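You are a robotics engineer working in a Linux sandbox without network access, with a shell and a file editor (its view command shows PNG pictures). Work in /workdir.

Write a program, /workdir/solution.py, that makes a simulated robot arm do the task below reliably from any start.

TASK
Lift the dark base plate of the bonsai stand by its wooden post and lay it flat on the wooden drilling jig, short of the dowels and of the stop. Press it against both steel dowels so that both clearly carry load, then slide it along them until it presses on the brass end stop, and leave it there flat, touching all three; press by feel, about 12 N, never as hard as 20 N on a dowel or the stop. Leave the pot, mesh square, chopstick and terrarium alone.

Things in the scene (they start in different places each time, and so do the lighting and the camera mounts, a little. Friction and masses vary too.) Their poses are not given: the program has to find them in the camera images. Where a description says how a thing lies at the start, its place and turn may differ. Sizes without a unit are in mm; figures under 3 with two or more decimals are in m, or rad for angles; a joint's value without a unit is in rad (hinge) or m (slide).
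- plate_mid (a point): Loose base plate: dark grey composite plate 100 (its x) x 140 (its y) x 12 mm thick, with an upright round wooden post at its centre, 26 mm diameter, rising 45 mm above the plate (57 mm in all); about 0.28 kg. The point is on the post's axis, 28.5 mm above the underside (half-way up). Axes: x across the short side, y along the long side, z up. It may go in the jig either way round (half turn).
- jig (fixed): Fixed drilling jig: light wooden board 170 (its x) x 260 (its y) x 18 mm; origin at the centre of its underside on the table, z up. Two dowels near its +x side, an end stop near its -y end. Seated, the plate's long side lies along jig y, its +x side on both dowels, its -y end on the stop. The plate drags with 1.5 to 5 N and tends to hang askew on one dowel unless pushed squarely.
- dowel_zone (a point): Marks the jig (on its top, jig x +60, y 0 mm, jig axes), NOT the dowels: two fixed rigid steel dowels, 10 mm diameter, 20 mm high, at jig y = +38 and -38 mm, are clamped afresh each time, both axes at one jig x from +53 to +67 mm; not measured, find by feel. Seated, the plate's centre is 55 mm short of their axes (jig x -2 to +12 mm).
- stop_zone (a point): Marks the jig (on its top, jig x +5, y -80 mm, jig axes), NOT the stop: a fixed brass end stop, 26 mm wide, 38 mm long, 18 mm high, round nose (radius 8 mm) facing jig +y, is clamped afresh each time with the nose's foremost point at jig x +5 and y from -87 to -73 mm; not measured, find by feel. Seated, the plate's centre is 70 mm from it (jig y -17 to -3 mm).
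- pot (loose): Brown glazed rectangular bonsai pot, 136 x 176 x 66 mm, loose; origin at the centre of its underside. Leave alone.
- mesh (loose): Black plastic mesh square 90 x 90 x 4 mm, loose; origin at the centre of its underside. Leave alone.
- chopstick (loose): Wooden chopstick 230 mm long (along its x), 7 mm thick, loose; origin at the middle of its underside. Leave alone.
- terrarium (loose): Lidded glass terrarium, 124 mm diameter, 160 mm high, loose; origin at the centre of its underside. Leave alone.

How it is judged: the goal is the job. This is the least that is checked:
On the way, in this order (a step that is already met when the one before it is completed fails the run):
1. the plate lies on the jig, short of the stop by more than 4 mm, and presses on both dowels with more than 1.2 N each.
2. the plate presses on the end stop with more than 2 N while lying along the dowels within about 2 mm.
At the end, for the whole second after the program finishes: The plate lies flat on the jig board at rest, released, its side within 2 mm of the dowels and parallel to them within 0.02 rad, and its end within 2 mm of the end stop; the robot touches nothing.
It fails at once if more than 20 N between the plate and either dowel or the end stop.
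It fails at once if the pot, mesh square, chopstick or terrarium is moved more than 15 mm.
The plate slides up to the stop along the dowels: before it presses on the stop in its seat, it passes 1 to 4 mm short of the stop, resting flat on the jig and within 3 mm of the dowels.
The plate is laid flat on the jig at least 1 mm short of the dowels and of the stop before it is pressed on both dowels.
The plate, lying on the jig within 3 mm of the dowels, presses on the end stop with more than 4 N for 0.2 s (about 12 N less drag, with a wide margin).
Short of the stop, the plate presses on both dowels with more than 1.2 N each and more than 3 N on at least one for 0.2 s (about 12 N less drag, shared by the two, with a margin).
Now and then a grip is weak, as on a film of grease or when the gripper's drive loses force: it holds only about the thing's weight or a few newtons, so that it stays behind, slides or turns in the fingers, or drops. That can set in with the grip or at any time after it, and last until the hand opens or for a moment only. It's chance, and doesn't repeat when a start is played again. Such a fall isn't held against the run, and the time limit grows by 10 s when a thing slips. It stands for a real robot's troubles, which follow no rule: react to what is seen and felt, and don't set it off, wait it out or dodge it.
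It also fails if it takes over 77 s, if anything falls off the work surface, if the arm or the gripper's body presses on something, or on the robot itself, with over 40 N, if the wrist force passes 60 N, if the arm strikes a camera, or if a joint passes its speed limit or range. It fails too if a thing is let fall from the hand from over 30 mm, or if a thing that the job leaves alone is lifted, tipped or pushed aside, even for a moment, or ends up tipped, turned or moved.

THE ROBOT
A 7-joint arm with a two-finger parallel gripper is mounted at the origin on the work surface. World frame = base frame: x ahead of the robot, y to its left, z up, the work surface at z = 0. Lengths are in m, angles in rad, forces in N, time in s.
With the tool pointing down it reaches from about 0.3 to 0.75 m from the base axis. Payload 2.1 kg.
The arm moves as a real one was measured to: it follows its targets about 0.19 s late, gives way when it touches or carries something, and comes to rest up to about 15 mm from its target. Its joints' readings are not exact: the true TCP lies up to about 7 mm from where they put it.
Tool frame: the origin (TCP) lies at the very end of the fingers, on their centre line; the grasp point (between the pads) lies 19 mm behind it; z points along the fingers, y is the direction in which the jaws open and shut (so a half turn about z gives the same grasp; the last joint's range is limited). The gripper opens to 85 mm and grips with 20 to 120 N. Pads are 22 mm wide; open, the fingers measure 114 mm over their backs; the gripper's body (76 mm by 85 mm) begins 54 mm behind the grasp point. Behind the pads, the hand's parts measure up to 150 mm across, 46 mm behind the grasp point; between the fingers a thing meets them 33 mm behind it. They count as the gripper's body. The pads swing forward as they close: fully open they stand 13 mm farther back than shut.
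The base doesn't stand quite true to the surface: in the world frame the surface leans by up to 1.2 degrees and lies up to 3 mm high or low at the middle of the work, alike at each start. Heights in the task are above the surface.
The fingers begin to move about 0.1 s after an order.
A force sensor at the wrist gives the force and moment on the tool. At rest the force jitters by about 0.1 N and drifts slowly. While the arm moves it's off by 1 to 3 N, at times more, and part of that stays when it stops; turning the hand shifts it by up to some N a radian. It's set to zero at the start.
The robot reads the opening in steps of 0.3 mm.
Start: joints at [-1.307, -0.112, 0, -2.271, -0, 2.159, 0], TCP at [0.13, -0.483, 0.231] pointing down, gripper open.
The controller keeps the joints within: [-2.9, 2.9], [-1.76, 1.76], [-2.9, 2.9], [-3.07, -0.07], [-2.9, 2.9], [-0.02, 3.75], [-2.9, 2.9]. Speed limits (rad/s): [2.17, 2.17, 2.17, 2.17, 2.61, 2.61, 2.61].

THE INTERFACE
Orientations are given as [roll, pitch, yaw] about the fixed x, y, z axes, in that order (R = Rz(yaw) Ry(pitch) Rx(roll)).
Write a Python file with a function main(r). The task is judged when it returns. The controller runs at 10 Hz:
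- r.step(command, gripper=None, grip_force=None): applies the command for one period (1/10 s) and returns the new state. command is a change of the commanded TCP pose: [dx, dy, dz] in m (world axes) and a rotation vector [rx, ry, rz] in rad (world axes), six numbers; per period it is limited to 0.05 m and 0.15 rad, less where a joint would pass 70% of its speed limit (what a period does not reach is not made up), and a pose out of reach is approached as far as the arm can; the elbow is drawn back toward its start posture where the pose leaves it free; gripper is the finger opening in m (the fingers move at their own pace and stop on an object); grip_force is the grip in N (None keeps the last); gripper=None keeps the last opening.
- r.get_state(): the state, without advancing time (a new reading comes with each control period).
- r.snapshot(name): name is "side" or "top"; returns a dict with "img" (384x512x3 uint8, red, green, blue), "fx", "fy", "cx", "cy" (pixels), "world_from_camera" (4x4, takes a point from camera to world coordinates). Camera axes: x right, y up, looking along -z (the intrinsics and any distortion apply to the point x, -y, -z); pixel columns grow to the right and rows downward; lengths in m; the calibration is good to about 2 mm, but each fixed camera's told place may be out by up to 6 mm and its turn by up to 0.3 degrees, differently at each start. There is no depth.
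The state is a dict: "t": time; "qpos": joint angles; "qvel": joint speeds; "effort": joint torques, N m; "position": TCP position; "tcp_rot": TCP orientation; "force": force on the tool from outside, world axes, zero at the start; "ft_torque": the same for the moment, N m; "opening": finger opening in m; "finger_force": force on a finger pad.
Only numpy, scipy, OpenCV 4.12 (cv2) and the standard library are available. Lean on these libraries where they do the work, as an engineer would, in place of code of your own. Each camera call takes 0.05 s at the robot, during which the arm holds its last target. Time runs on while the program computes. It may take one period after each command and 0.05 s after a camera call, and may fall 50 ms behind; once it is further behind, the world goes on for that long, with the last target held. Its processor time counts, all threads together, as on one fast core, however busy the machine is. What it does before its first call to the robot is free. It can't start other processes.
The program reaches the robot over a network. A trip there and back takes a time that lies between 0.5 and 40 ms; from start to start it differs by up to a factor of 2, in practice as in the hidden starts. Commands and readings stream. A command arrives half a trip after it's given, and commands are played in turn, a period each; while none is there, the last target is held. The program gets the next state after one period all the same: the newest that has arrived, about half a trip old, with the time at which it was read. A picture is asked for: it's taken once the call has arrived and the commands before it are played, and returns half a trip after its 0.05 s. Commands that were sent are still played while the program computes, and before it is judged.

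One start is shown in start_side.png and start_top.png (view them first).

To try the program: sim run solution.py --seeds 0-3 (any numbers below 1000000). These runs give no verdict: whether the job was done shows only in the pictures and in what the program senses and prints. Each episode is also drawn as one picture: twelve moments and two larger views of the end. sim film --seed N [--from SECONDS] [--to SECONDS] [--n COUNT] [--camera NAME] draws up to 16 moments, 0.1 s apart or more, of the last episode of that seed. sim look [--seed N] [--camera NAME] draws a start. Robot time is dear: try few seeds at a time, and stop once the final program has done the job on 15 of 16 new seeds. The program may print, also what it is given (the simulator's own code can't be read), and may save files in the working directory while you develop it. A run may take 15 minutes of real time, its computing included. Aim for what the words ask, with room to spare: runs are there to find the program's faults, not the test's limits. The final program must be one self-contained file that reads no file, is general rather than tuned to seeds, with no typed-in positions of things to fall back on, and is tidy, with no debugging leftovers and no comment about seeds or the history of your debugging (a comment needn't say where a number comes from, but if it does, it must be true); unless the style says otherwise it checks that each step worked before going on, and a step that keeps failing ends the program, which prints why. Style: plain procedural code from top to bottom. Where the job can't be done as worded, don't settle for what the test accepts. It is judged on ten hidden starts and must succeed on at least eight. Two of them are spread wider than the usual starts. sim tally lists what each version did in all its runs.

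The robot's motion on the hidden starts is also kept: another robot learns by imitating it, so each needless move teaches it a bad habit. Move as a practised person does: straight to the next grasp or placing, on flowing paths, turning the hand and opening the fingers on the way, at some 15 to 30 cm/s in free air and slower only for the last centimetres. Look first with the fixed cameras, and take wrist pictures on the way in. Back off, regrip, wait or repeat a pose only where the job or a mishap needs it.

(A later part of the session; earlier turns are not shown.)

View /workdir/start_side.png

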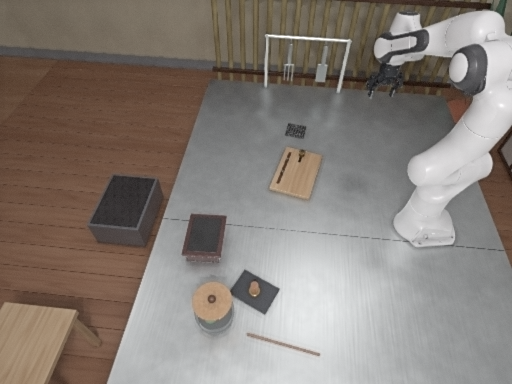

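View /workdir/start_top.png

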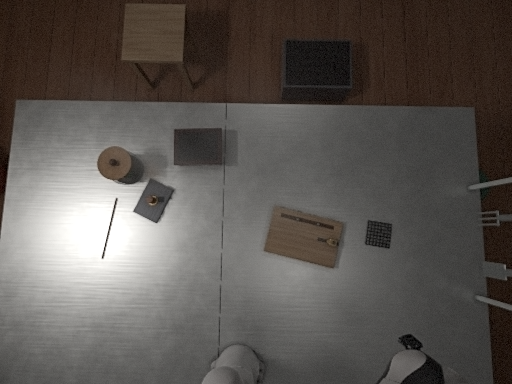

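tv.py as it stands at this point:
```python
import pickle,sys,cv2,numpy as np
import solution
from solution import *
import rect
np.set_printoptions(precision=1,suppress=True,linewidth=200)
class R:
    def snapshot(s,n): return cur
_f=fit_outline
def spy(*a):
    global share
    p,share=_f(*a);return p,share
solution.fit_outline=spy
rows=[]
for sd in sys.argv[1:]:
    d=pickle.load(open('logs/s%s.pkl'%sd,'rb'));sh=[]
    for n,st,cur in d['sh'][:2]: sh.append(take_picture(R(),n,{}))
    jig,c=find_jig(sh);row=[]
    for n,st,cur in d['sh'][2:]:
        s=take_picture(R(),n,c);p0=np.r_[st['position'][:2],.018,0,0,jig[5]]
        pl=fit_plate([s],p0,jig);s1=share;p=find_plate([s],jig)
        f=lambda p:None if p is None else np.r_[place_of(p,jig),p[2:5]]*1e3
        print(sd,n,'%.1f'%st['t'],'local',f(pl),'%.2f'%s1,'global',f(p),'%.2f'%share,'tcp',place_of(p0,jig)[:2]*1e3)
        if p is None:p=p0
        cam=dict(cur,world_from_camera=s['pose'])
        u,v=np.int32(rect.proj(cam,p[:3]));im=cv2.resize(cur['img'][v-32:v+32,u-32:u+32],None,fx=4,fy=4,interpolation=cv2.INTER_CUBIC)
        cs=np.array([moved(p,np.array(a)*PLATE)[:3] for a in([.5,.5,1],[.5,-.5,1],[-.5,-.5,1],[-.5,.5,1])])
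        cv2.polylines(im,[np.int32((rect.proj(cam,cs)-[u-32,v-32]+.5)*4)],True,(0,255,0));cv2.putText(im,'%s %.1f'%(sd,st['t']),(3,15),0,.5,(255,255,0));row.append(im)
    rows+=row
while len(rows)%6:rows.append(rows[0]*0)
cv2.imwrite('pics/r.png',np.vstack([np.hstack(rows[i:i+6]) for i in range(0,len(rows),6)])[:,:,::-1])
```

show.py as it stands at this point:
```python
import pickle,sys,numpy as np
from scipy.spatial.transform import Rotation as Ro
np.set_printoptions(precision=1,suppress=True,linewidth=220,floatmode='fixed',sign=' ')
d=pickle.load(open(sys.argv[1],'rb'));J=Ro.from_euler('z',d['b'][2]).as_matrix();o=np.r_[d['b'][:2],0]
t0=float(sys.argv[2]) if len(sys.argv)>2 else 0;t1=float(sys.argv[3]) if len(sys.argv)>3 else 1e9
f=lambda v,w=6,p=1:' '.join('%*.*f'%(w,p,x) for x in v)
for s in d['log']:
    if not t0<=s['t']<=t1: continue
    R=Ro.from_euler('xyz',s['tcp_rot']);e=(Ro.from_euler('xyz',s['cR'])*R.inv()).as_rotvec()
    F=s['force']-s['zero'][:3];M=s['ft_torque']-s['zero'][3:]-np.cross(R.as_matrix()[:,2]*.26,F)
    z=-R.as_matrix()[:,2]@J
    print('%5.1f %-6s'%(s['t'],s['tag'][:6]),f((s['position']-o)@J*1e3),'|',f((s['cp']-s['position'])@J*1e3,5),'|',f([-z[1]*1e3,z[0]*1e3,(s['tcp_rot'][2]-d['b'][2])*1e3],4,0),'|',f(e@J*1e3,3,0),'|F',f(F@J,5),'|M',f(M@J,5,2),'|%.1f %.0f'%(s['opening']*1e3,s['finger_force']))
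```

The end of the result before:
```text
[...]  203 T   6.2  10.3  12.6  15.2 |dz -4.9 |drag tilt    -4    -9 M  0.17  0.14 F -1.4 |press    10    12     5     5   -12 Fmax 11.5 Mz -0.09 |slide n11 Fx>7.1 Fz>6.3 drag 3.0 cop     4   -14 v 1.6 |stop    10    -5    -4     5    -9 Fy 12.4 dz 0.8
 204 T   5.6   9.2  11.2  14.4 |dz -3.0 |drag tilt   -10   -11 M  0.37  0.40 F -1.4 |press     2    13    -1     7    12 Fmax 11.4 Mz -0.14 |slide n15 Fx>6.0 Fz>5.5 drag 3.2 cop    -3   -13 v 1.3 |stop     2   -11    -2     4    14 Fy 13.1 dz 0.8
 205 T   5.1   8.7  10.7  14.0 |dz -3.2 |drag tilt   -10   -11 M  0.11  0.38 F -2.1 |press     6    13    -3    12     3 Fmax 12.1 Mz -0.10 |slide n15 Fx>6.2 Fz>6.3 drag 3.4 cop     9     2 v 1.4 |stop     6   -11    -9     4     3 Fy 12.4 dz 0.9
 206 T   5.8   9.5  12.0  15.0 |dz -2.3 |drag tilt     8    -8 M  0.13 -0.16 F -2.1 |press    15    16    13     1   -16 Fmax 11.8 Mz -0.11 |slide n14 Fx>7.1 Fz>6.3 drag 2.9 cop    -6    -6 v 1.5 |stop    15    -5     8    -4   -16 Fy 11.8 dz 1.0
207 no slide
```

```bash
cd /workdir; python3 tv.py 207; python3 show.py logs/s207.pkl 5.5 27 | awk 'NR%2'
```

View /workdir/pics/r.png

```bash
cd /workdir; ls pics | grep 207; cp pics/film_*_207.png pics/f.png
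```

View /workdir/pics/f.png

```text
207 side 7.6 local None 0.22 global [ -90.5 -406.7  815.6    0.     0.     0. ] 0.55 tcp [ -95.4 -408.3]
207 side 12.5 local [-21.8  22.5 -25.2  18.    0.    0. ] 0.58 global [-21.9  18.3 -27.9  18.    0.    0. ] 0.54 tcp [-23.2  12. ]
207 side 14.4 local [-23.8  31.9 -70.5  18.    0.    0. ] 0.62 global [-23.8  32.1 -69.6  18.    0.    0. ] 0.67 tcp [-27.9  22.4]
207 side 15.2 local [-23.6  29.1 -70.8  18.    0.    0. ] 0.49 global [-25.1  24.6 -34.6  18.    0.    0. ] 0.47 tcp [-29.2  20.8]
207 side 16.3 local [ -23.    32.6 -118.1   18.     0.     0. ] 0.70 global [ -23.    32.6 -118.    18.     0.     0. ] 0.66 tcp [-26.5  26.2]
207 side 17.0 local [ -22.9   28.4 -121.5   18.     0.     0. ] 0.56 global [ -22.9   28.6 -120.2   18.     0.     0. ] 0.57 tcp [-27.4  24.9]
207 side 20.2 local [  -9.    16.2 -114.6   18.     0.     0. ] 0.51 global [  -9.    16.1 -113.2   18.     0.     0. ] 0.51 tcp [-14.1  12.2]
207 side 23.5 local [ 21.4  -0.6 -44.9  28.   -0.7 200. ] 0.59 global [ 21.4  -1.  -44.6  28.5  -0.1 210.5] 0.59 tcp [19.5 19.2]
  5.5 grip_p -104.4 -414.1   23.5 |   5.2  -0.8   2.3 |    8    2 2399 |  -8   8  -6 |F  -1.3  -0.1   2.0 |M -0.11 -0.10  0.04 |24.2 79
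  5.7 lay_on -103.7 -414.1   23.5 |   4.4  -0.8   5.6 |    9    2 2392 |  -9   8   1 |F   0.2   0.3   3.1 |M -0.22  0.05  0.03 |24.2 79
  5.9 lay_on -103.7 -414.8   24.3 |   4.4  -0.1  26.2 |    6    1 2388 |  -6   8   6 |F  -0.2  -0.0  -1.1 |M  0.05 -0.13 -0.01 |24.2 79
  6.1 put_ba -106.5 -416.4   37.5 |   7.4   2.2  30.7 |   -2    8 2388 |   3   1   8 |F   1.0   0.2  -1.8 |M -0.06  0.20  0.00 |24.2 79
  6.3 put_ba -109.0 -415.9   57.7 |  11.5   2.6  -0.9 |    0   20 2390 |   3 -12   7 |F  -0.1   0.1   1.1 |M -0.03 -0.03 -0.00 |24.2 80
  6.5 put_ba -101.5 -412.6   52.9 |   5.7  -0.1 -14.3 |   10    8 2392 |  -5  -5   7 |F  -0.3  -0.7  -0.2 |M  0.15 -0.09 -0.01 |24.2 80
  6.7 put_ba  -94.0 -409.9   38.6 |  -3.9  -3.9  -7.4 |   15   -9 2392 | -11  12   8 |F   0.1   0.3  -0.7 |M -0.09 -0.02 -0.00 |24.2 80
  6.9 let_go  -93.3 -410.0   28.7 |  -5.0  -3.5   1.0 |   14  -10 2392 |  -8  10   6 |F   2.7   1.2   8.1 |M -0.17  0.60  0.00 |24.2 81
  7.1 let_go  -95.0 -409.8   29.0 |   0.4  -1.0   2.7 |   16   -5 2393 |  -4  -2   1 |F   0.2  -0.4   1.1 |M -0.00  0.15  0.02 |24.2 80
  7.3 let_go  -95.0 -409.4   28.8 |   1.4  -0.7   3.5 |   18   -5 2392 |  -4  -5   1 |F   0.8  -0.2   3.3 |M -0.09  0.25  0.03 |24.2 80
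  7.5 let_go  -95.3 -408.5   28.7 |   1.8  -1.6   3.6 |   20   -5 2388 |  -6  -5   4 |F   0.4   0.2   2.6 |M -0.08  0.10  0.01 |51.0 0
  7.9 grip_p  -95.2 -408.5   28.5 |   5.1  -0.4   2.6 |   18   -6 2387 | -19  -0   5 |F   0.3  -0.1   2.6 |M -0.01  0.06 -0.00 |64.1 0
  8.1 grip_p  -94.6 -408.4   28.2 |   6.1   0.3   2.4 |   10  -11 2386 | -15   6   5 |F  -0.0  -0.1   2.7 |M  0.01  0.03 -0.00 |64.1 0
  8.3 grip_p  -93.2 -407.1   27.1 |   6.0  -0.6   3.2 |    7  -15 2386 | -13  13   5 |F  -0.0  -0.1   2.7 |M  0.03  0.03  0.00 |64.1 0
  8.5 grip_p  -92.1 -406.7   26.5 |   6.0  -0.8   3.9 |    5  -14 2386 | -13  14   6 |F  -0.1  -0.1   2.6 |M  0.02 -0.01  0.01 |52.0 0
  8.7 grip_p  -92.0 -407.3   27.3 |   5.9  -0.2   3.0 |    3   -8 2386 | -11   9   5 |F  -1.3  -0.1   2.1 |M -0.14 -0.03  0.01 |24.2 79
  8.9 lay_on  -90.8 -406.9   27.4 |   4.7  -0.6   6.3 |    3   -8 2386 | -11   9   5 |F  -0.1  -0.1   2.4 |M -0.10  0.07 -0.00 |24.2 79
  9.1 lay_on  -91.0 -407.0   28.1 |   4.7  -0.6  26.6 |    1   -7 2386 |  -9   8   6 |F   0.4   0.0  -1.4 |M  0.01  0.04 -0.01 |24.2 79
  9.3 lay_on  -93.6 -407.6   41.2 |   7.7   0.6  55.8 |   -2    1 2386 |  -6  -1   5 |F   0.2  -0.1  -2.2 |M  0.01  0.07 -0.00 |24.2 79
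  9.5 lay_on  -92.9 -403.0   80.2 |  14.9  35.0  52.0 |    4   -3 2375 | -11   2 -59 |F   1.8  -1.3  -1.1 |M  0.14  0.39  0.02 |24.2 79
  9.7 lay_on  -93.0 -370.4  122.4 |  26.1  55.5  14.9 |    6    6 2307 | -14  -8 -94 |F  -0.9  -0.8   0.4 |M -0.03 -0.15  0.00 |24.2 79
  9.9 lay_on  -81.0 -310.5  131.0 |  27.6  50.7   4.6 |    8    4 2205 | -18  -7 -97 |F   0.2  -0.1   0.3 |M  0.06  0.07  0.01 |24.2 79
 10.1 lay_on  -61.6 -252.5  126.3 |  19.5  44.8   6.1 |    4  -17 2097 | -15  13 -94 |F  -0.2   0.8  -0.1 |M -0.15 -0.06  0.00 |24.2 79
 10.3 lay_on  -46.1 -202.0  123.6 |  11.2  45.9   7.6 |   -6  -27 1990 |  -6  27 -92 |F   0.8  -0.4  -0.8 |M  0.13  0.22  0.01 |24.2 79
 10.5 lay_on  -36.4 -152.7  123.8 |   6.4  47.7   7.0 |  -15  -25 1884 |   3  30 -86 |F  -0.3   1.9  -0.1 |M -0.43  0.01 -0.02 |24.2 79
 10.7 lay_on  -26.5 -104.6  124.5 |   0.3  45.8   5.7 |  -19  -13 1786 |   9  24 -75 |F   1.2   1.7  -0.7 |M -0.34  0.31 -0.02 |24.2 79
 10.9 lay_on  -18.8  -60.9  127.8 |  -5.3  43.0  -0.1 |  -17   -2 1702 |   9  15 -64 |F   0.4   0.9  -1.0 |M -0.16  0.08 -0.01 |24.2 79
 11.1 lay_on  -15.3  -21.4  127.0 |  -8.2  33.0 -16.3 |   -8    3 1634 |   2  11 -48 |F   1.0   1.3  -0.1 |M -0.23  0.21 -0.01 |24.2 79
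 11.3 lay_on  -15.2    5.9  112.2 | -10.3  10.4 -28.4 |   -4    7 1588 |  -2   6  -9 |F   0.2   1.8   0.8 |M -0.30  0.02 -0.01 |24.2 79
 11.5 lay_on  -16.3   13.0   84.4 | -10.1   4.7 -20.7 |   -3    1 1576 |  -3  12   1 |F   0.8   1.0   0.3 |M -0.20  0.20 -0.00 |24.2 79
 11.7 lay_on  -18.4   12.2   61.6 |  -8.1   5.5  -9.1 |   -3   -6 1575 |  -2  19   1 |F  11.2  -4.2  31.5 |M -0.21  1.70  0.12 |24.2 86
 11.9 let_go  -23.0   14.5   62.0 |   1.0   0.2  -4.5 |   -3    4 1574 |  -2  -2   1 |F   1.3  -0.9   6.0 |M -0.20  0.37  0.07 |24.2 80
 12.1 let_go  -23.0   14.4   61.9 |   4.2  -1.9  -0.8 |   -4    5 1573 |   1 -10   2 |F   1.8  -0.4   6.9 |M -0.16  0.30  0.06 |24.2 80
 12.3 let_go  -22.9   13.5   61.5 |   4.1  -1.0  -0.3 |   -6    4 1575 |   3 -10   0 |F   0.3  -0.6   2.5 |M  0.05  0.03  0.01 |36.3 0
 12.7 grip_p  -23.1   12.1   60.9 |   4.4   1.1  -1.7 |   -8    4 1580 |   5 -10  -9 |F   0.4  -0.7   2.6 |M  0.09  0.10  0.01 |64.1 0
 12.9 grip_p  -22.3   12.6   60.3 |   4.3   4.1 -10.2 |   -9    3 1575 |  10 -11 -24 |F   0.6  -0.7   2.6 |M  0.10  0.19  0.01 |64.1 0
 13.1 grip_p  -18.6   13.7   54.6 |   0.4   5.3 -10.5 |  -12   -7 1559 |  16  -2 -20 |F  -0.1  -0.9   2.5 |M  0.17  0.02  0.00 |64.1 0
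 13.3 grip_p  -17.2   15.3   47.8 |  -2.8   5.0  -5.6 |   -9  -10 1549 |  16   2 -11 |F   0.6  -0.9   4.7 |M  0.03  0.17  0.02 |64.1 1
 13.5 grip_p  -18.0   15.6   46.3 |  -3.9   5.9  -5.1 |   -7   -7 1546 |  16   2 -10 |F   0.8  -0.8   4.0 |M  0.04  0.16  0.01 |64.1 1
 13.7 grip_p  -18.5   15.8   45.8 |  -5.1   6.8  -5.1 |   -7   -7 1545 |  17   3  -9 |F   1.1  -1.3   4.0 |M  0.08  0.15  0.02 |64.1 1
 13.9 grip_p  -19.3   16.3   44.8 |  -5.7   7.4  -4.4 |   -7   -8 1545 |  18   5  -9 |F   1.0  -1.1   3.6 |M  0.01  0.12  0.03 |64.1 1
 14.1 grip_p  -23.2   18.4   45.7 |  -2.7   6.1  -5.1 |   -1   -0 1544 |  14  -1  -9 |F  -0.8  -1.5   6.5 |M  0.08  0.21  0.03 |52.0 2
 14.3 grip_p  -27.8   22.0   49.2 |   1.8   2.5  -8.6 |    5    9 1543 |   7 -10  -8 |F  -1.7   1.4   0.9 |M  0.05 -0.22 -0.03 |24.5 78
 14.5 let_go  -28.0   22.4   49.1 |   1.5   1.6  -6.4 |    5   10 1543 |   6  -8  -6 |F   2.1  -0.6   8.7 |M -0.05  0.25  0.01 |24.5 80
 14.7 let_go  -28.2   22.4   49.2 |   0.6   0.4  -1.7 |    4   10 1543 |   3  -3  -1 |F   1.4   0.5   5.8 |M -0.04  0.14  0.01 |24.5 79
 14.9 let_go  -28.4   22.4   49.2 |   0.5   0.1  -0.5 |    3   12 1542 |   3  -3   1 |F   1.1   0.9   3.3 |M  0.05  0.12 -0.01 |24.5 79
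 15.1 let_go  -29.0   21.1   49.0 |   1.2   1.4  -0.3 |    1   12 1544 |   5  -3  -1 |F   0.7   0.8   2.0 |M -0.06 -0.11 -0.01 |51.3 1
 15.5 grip_p  -29.2   20.8   48.9 |   4.2   4.3  -3.1 |   -0   13 1544 |   5 -12  -7 |F  -0.1   0.3   1.1 |M  0.03 -0.03 -0.01 |64.1 0
 15.7 grip_p  -27.6   22.8   48.6 |   4.0   3.4  -4.1 |    1   11 1543 |   4 -14  -8 |F  -0.5   0.6   1.2 |M -0.01 -0.13 -0.01 |64.1 0
 15.9 grip_p  -25.9   24.6   47.6 |   2.8   2.0  -4.3 |    1    8 1542 |   3 -14  -8 |F  -0.3   0.6   1.3 |M  0.01 -0.03 -0.01 |52.0 0
 16.1 grip_p  -26.4   26.1   49.1 |   3.4   0.4  -5.8 |    4   11 1541 |   1 -16  -8 |F  -0.7   0.7   1.8 |M  0.02 -0.10  0.00 |24.5 78
 16.4 let_go  -26.5   26.2   49.0 |   2.6   0.3  -4.3 |    3   11 1541 |   1 -12  -6 |F   1.6  -0.4   7.8 |M -0.05  0.26  0.01 |24.5 79
 16.6 let_go  -26.5   26.2   49.1 |   0.7   0.1  -1.2 |    2   11 1541 |   1  -4  -1 |F   1.4  -0.1   6.4 |M -0.00  0.16  0.02 |24.5 79
 16.8 let_go  -26.7   26.1   49.1 |   0.4   0.1  -0.3 |    1   12 1540 |   2  -2   0 |F   0.9   0.6   4.3 |M  0.02  0.09 -0.01 |24.5 79
 17.0 let_go  -27.2   25.1   49.0 |   0.9   1.1  -0.2 |    0   13 1542 |   3  -3  -1 |F   0.4   0.2   2.5 |M -0.03 -0.04  0.00 |51.3 0
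 17.3 grip_p  -27.4   24.8   48.9 |   2.5   2.6  -1.5 |   -0   13 1542 |   4  -7 -32 |F   0.5  -0.4   2.5 |M  0.03  0.02  0.02 |64.1 0
 17.5 grip_p  -27.1   25.3   48.9 |   4.3   3.9  -3.3 |   -0   13 1518 |   3 -13 -49 |F   0.5  -0.7   2.7 |M  0.09  0.09  0.02 |64.1 0
 17.7 grip_p  -26.4   26.0   48.6 |   5.3   4.4  -4.6 |   -1   12 1483 |   4 -16 -35 |F  -0.0  -0.0   2.7 |M -0.09 -0.05  0.02 |64.1 0
 17.9 grip_p  -25.0   26.7   47.2 |   5.0   4.6  -4.4 |   -2   10 1462 |   5 -16 -18 |F   0.3  -0.4   3.0 |M  0.00  0.07  0.02 |64.1 0
 18.1 grip_p  -23.9   28.7   47.5 |   4.4   3.0  -5.1 |    0    9 1455 |   4 -16 -12 |F  -0.1   0.2   5.3 |M -0.01 -0.07 -0.01 |37.3 1
 18.3 grip_p  -24.3   30.6   49.0 |   4.7   1.1  -6.6 |    3   12 1452 |   1 -19  -9 |F   1.6  -0.8   7.8 |M -0.02  0.32  0.02 |24.5 80
 18.5 lay_on  -24.3   30.6   49.0 |   4.8   1.1   4.3 |    3   12 1452 |   1 -19  -9 |F   1.1  -1.1   6.0 |M  0.00  0.24  0.02 |24.5 79
 18.7 lay_on  -23.6   30.3   49.8 |   4.3   0.7  32.3 |    2    8 1452 |   2 -15  -5 |F   0.1   0.2  -2.5 |M  0.04 -0.10 -0.02 |24.5 78
 18.9 lay_on  -22.3   28.4   64.0 |   7.9 -10.1  27.2 |   -2   -5 1464 |   5 -10  72 |F   0.8   0.7  -2.1 |M -0.01  0.08 -0.02 |24.5 78
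 19.1 lay_on  -24.3   20.7   80.6 |  11.6  -6.4   3.8 |    0   -5 1517 |   3 -10  47 |F  -0.2   0.3  -0.4 |M  0.02 -0.08 -0.01 |24.5 78
 19.3 lay_on  -18.7   13.3   78.6 |   8.6  -0.6  -5.2 |   -5  -13 1544 |   8  -0  28 |F  -0.3   0.1  -1.4 |M  0.08 -0.11 -0.02 |24.5 78
 19.5 lay_on  -11.1    8.7   71.1 |   0.6   4.6  -7.4 |  -11  -23 1555 |  16  13  23 |F   0.3  -0.1  -1.4 |M  0.12  0.02 -0.02 |24.5 78
 19.7 lay_on  -10.1    8.6   62.8 |  -3.2   6.7  -7.5 |   -8  -20 1561 |  16  15  20 |F   0.3   0.2  -0.9 |M  0.06  0.03 -0.02 |24.5 78
 19.9 lay_on  -11.3   10.0   54.1 |  -4.9   7.0  -6.2 |   -5  -15 1566 |  14  14  19 |F   0.1   0.2  -1.4 |M  0.07 -0.02 -0.02 |24.5 78
 20.1 lay_on  -13.5   11.8   49.5 |  -5.2   6.4  -6.9 |    0   -8 1570 |  11  10  15 |F   0.4   0.3   1.5 |M -0.08  0.09  0.02 |24.5 79
 20.4 press_  -14.7   12.8   49.1 |   0.1   5.4  -7.6 |    2   -4 1578 |   5   9  38 |F   1.5  -1.4   6.4 |M -0.27  0.18 -0.08 |24.5 79
 20.6 press_  -13.7   14.6   48.9 |   4.1   3.7  -7.8 |    2   -3 1602 |   1   9  43 |F   0.6  -1.0   6.0 |M -0.32  0.21 -0.05 |24.5 79
 20.8 press_  -12.4   17.3   48.7 |   6.8   0.9  -8.4 |    2   -1 1635 |  -9   6  39 |F  -0.4  -0.1   5.3 |M -0.39  0.28 -0.04 |24.5 79
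 21.0 press_  -10.7   19.5   48.4 |   9.0  -1.3  -9.3 |    0    1 1665 | -18   2  25 |F  -1.4  -0.7   6.9 |M -0.14  0.12 -0.04 |24.5 79
 21.2 press_   -7.6   20.6   47.2 |  10.0  -2.4  -7.4 |   -5    0 1686 | -18   1  10 |F  -0.7  -1.0   9.1 |M  0.39 -0.09  0.06 |24.5 79
 21.4 press_   -6.5   21.8   47.3 |  12.9  -3.6  -5.5 |   -5    1 1695 | -14  -1  -1 |F  -1.2  -1.3   8.9 |M  0.49 -0.11  0.06 |24.5 79
 21.6 press_   -4.8   22.2   47.4 |  15.2  -4.0  -3.7 |   -6    0 1694 |  -8  -6  -5 |F  -1.8  -0.3   7.0 |M  0.50 -0.11  0.08 |24.5 79
 21.8 press_   -1.5   21.8   47.4 |  15.9  -3.5  -3.2 |   -7   -2 1691 |   1  -7  -5 |F  -1.1   0.7   6.5 |M  0.34  0.00  0.06 |24.5 79
 22.0 press_    2.1   20.8   47.4 |  16.3  -2.6  -3.2 |   -7   -1 1689 |  10  -7  -6 |F  -1.1   0.5   5.7 |M  0.35  0.02  0.06 |24.5 78
 22.2 press_    6.0   20.4   46.9 |  16.4  -2.2  -3.6 |   -1    1 1691 |  12 -10 -10 |F  -1.1  -0.0   6.7 |M  0.38  0.08  0.06 |24.5 78
 22.4 press_   10.2   20.3   46.5 |  16.2  -2.1  -3.4 |    4    0 1694 |   8 -10 -15 |F  -1.6   0.0   6.3 |M  0.35 -0.04  0.06 |24.5 78
 22.6 press_   14.1   20.1   46.2 |  16.3  -1.9  -3.1 |    7   -0 1691 |   7 -10 -17 |F  -1.7   0.4   6.2 |M  0.26 -0.04  0.06 |24.5 79
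 22.8 press_   17.9   20.0   46.1 |  16.5  -1.7  -3.2 |    8   -1 1688 |   7 -11 -16 |F  -1.5   0.2   6.6 |M  0.30  0.05  0.07 |24.5 79
 23.0 let_go   20.7   19.9   46.1 |   4.6  -0.7  -1.5 |   10   -1 1686 |   2  -5  -5 |F  -0.8   0.2   5.6 |M  0.18  0.09  0.05 |24.5 79
 23.2 let_go   20.4   19.9   46.2 |  -1.7  -0.1  -0.3 |   10   -0 1686 |  -1  -1   1 |F   0.4  -0.2   5.3 |M  0.24  0.02 -0.03 |24.5 79
 23.4 let_go   20.0   19.7   46.4 |  -1.3   0.1  -0.5 |   10    0 1687 |  -1  -1   0 |F  -0.3   0.3   3.2 |M -0.15 -0.13 -0.01 |36.3 0
 23.8 grip_p   19.5   19.1   46.4 |  -0.9   0.1  -0.2 |   10    0 1689 |  -2  -8  -7 |F  -0.2   0.1   3.2 |M -0.08 -0.11 -0.00 |64.1 0
 24.0 grip_p   19.0   18.9   46.6 |  -1.2  -4.0   1.4 |   10   -0 1684 |  -5 -54 -38 |F  -0.1   0.4   3.2 |M -0.12 -0.05  0.01 |64.1 0
 24.2 grip_p   20.1   13.8   49.0 |  -3.5  -5.0   1.7 |    1  -41 1650 |   1 -78 -53 |F  -0.1  -0.1   2.9 |M  0.00 -0.01  0.00 |64.1 0
 24.4 grip_p   17.3    6.0   53.3 |  -2.0  -1.4  -1.1 |   -6  -97 1607 |   7 -72 -47 |F   0.3  -0.1   3.2 |M -0.02  0.29  0.00 |64.1 0
 24.6 grip_p   14.8    1.1   55.0 |   0.2   1.6  -2.6 |  -10 -144 1570 |   9 -61 -36 |F  -0.5   0.3   3.2 |M -0.08  0.23 -0.01 |64.1 0
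 24.8 grip_p   14.0   -0.7   54.3 |   1.6   3.0  -1.9 |  -13 -177 1543 |  10 -46 -22 |F  -0.4   0.3   2.9 |M -0.07  0.31 -0.02 |64.1 0
 25.0 grip_p   13.7   -0.8   53.1 |   2.8   3.5  -0.4 |  -14 -194 1530 |   9 -33 -10 |F  -0.6  -0.0   3.3 |M  0.01  0.33  0.00 |64.1 0
 25.2 grip_p   15.1   -0.3   52.7 |   1.9   3.0   0.3 |  -14 -202 1526 |  10 -26  -7 |F   1.4  -0.3   4.6 |M  0.01  0.10 -0.02 |37.0 1
 25.4 grip_p   12.8    0.3   55.1 |   4.2   2.4  -2.0 |  -12 -201 1526 |   8 -27  -7 |F   1.0  -0.4   6.1 |M  0.05  0.35  0.03 |25.8 77
 25.6 lay_on   12.8    0.3   55.1 |   4.1   2.4   8.7 |  -12 -202 1526 |   8 -26  -7 |F   0.3  -0.7   4.2 |M -0.07  0.36 -0.00 |25.8 77
 25.8 lay_on   14.0    0.2   57.2 |  -2.4   4.7  28.0 |  -16 -211 1525 |  11  20   2 |F   0.3  -0.2  -1.3 |M -0.01  0.14 -0.00 |25.8 74
 26.0 lay_on    7.7    4.8   70.0 | -10.6   5.9  20.5 |   -4 -189 1528 |   2  96  21 |F   0.4  -0.3  -0.7 |M -0.01  0.08  0.00 |25.8 74
 26.2 lay_on   -8.6   11.3   83.2 |  -4.4   2.7   5.9 |    3 -112 1546 |  -3  92  20 |F   0.4  -0.2   0.4 |M  0.00  0.12  0.01 |25.8 74
 26.4 lay_on  -15.5   14.7   82.7 |   3.1  -1.8  -9.5 |    5  -49 1560 |  -5  38   8 |F   0.3   0.0  -0.3 |M -0.01 -0.10  0.01 |25.8 74
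 26.6 lay_on  -11.3   11.7   71.5 |  -2.1   0.7 -11.0 |    3  -32 1565 |  -4  30   5 |F   0.3  -0.3  -0.5 |M -0.02 -0.23  0.01 |25.8 74
 26.8 lay_on  -10.8   10.6   61.3 |  -5.3   2.6  -9.4 |    1  -23 1569 |  -3  27   2 |F   6.2  -3.6  17.6 |M -0.40  0.02  0.08 |25.8 81
 27.0 let_go  -11.8   11.1   61.6 |  -1.4   0.7  -4.5 |   -0  -18 1572 |  -1   7  -2 |F   2.6  -0.7   7.5 |M -0.39 -0.05  0.12 |25.8 78
```

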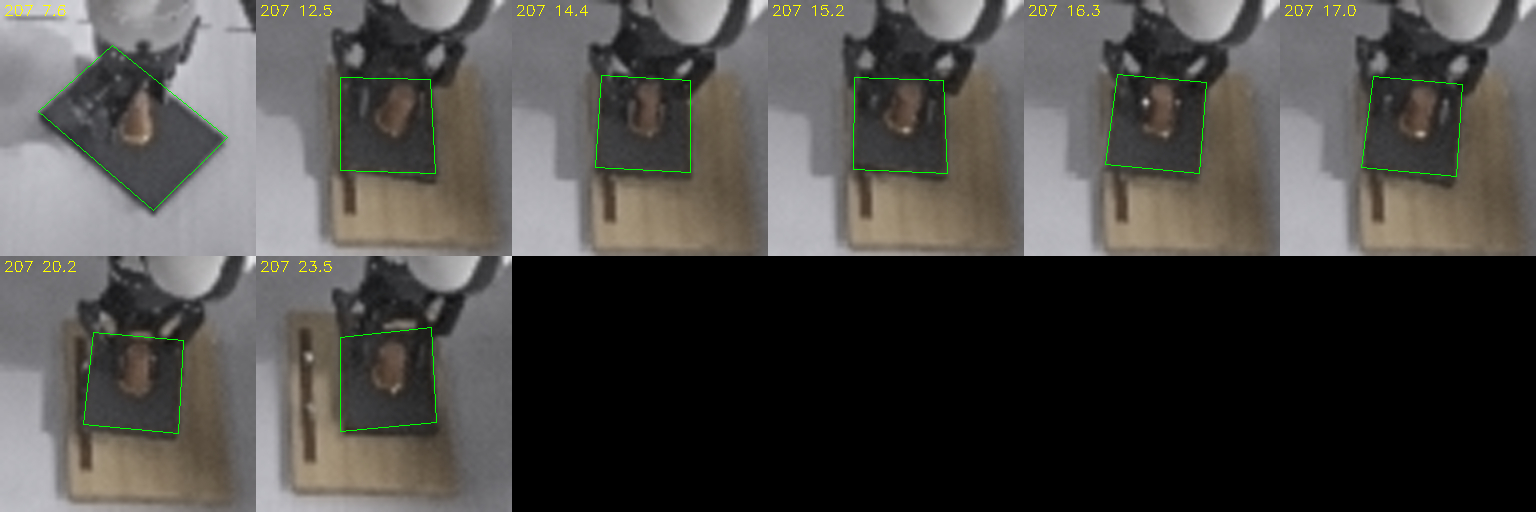

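```text
film_69_207.png
```

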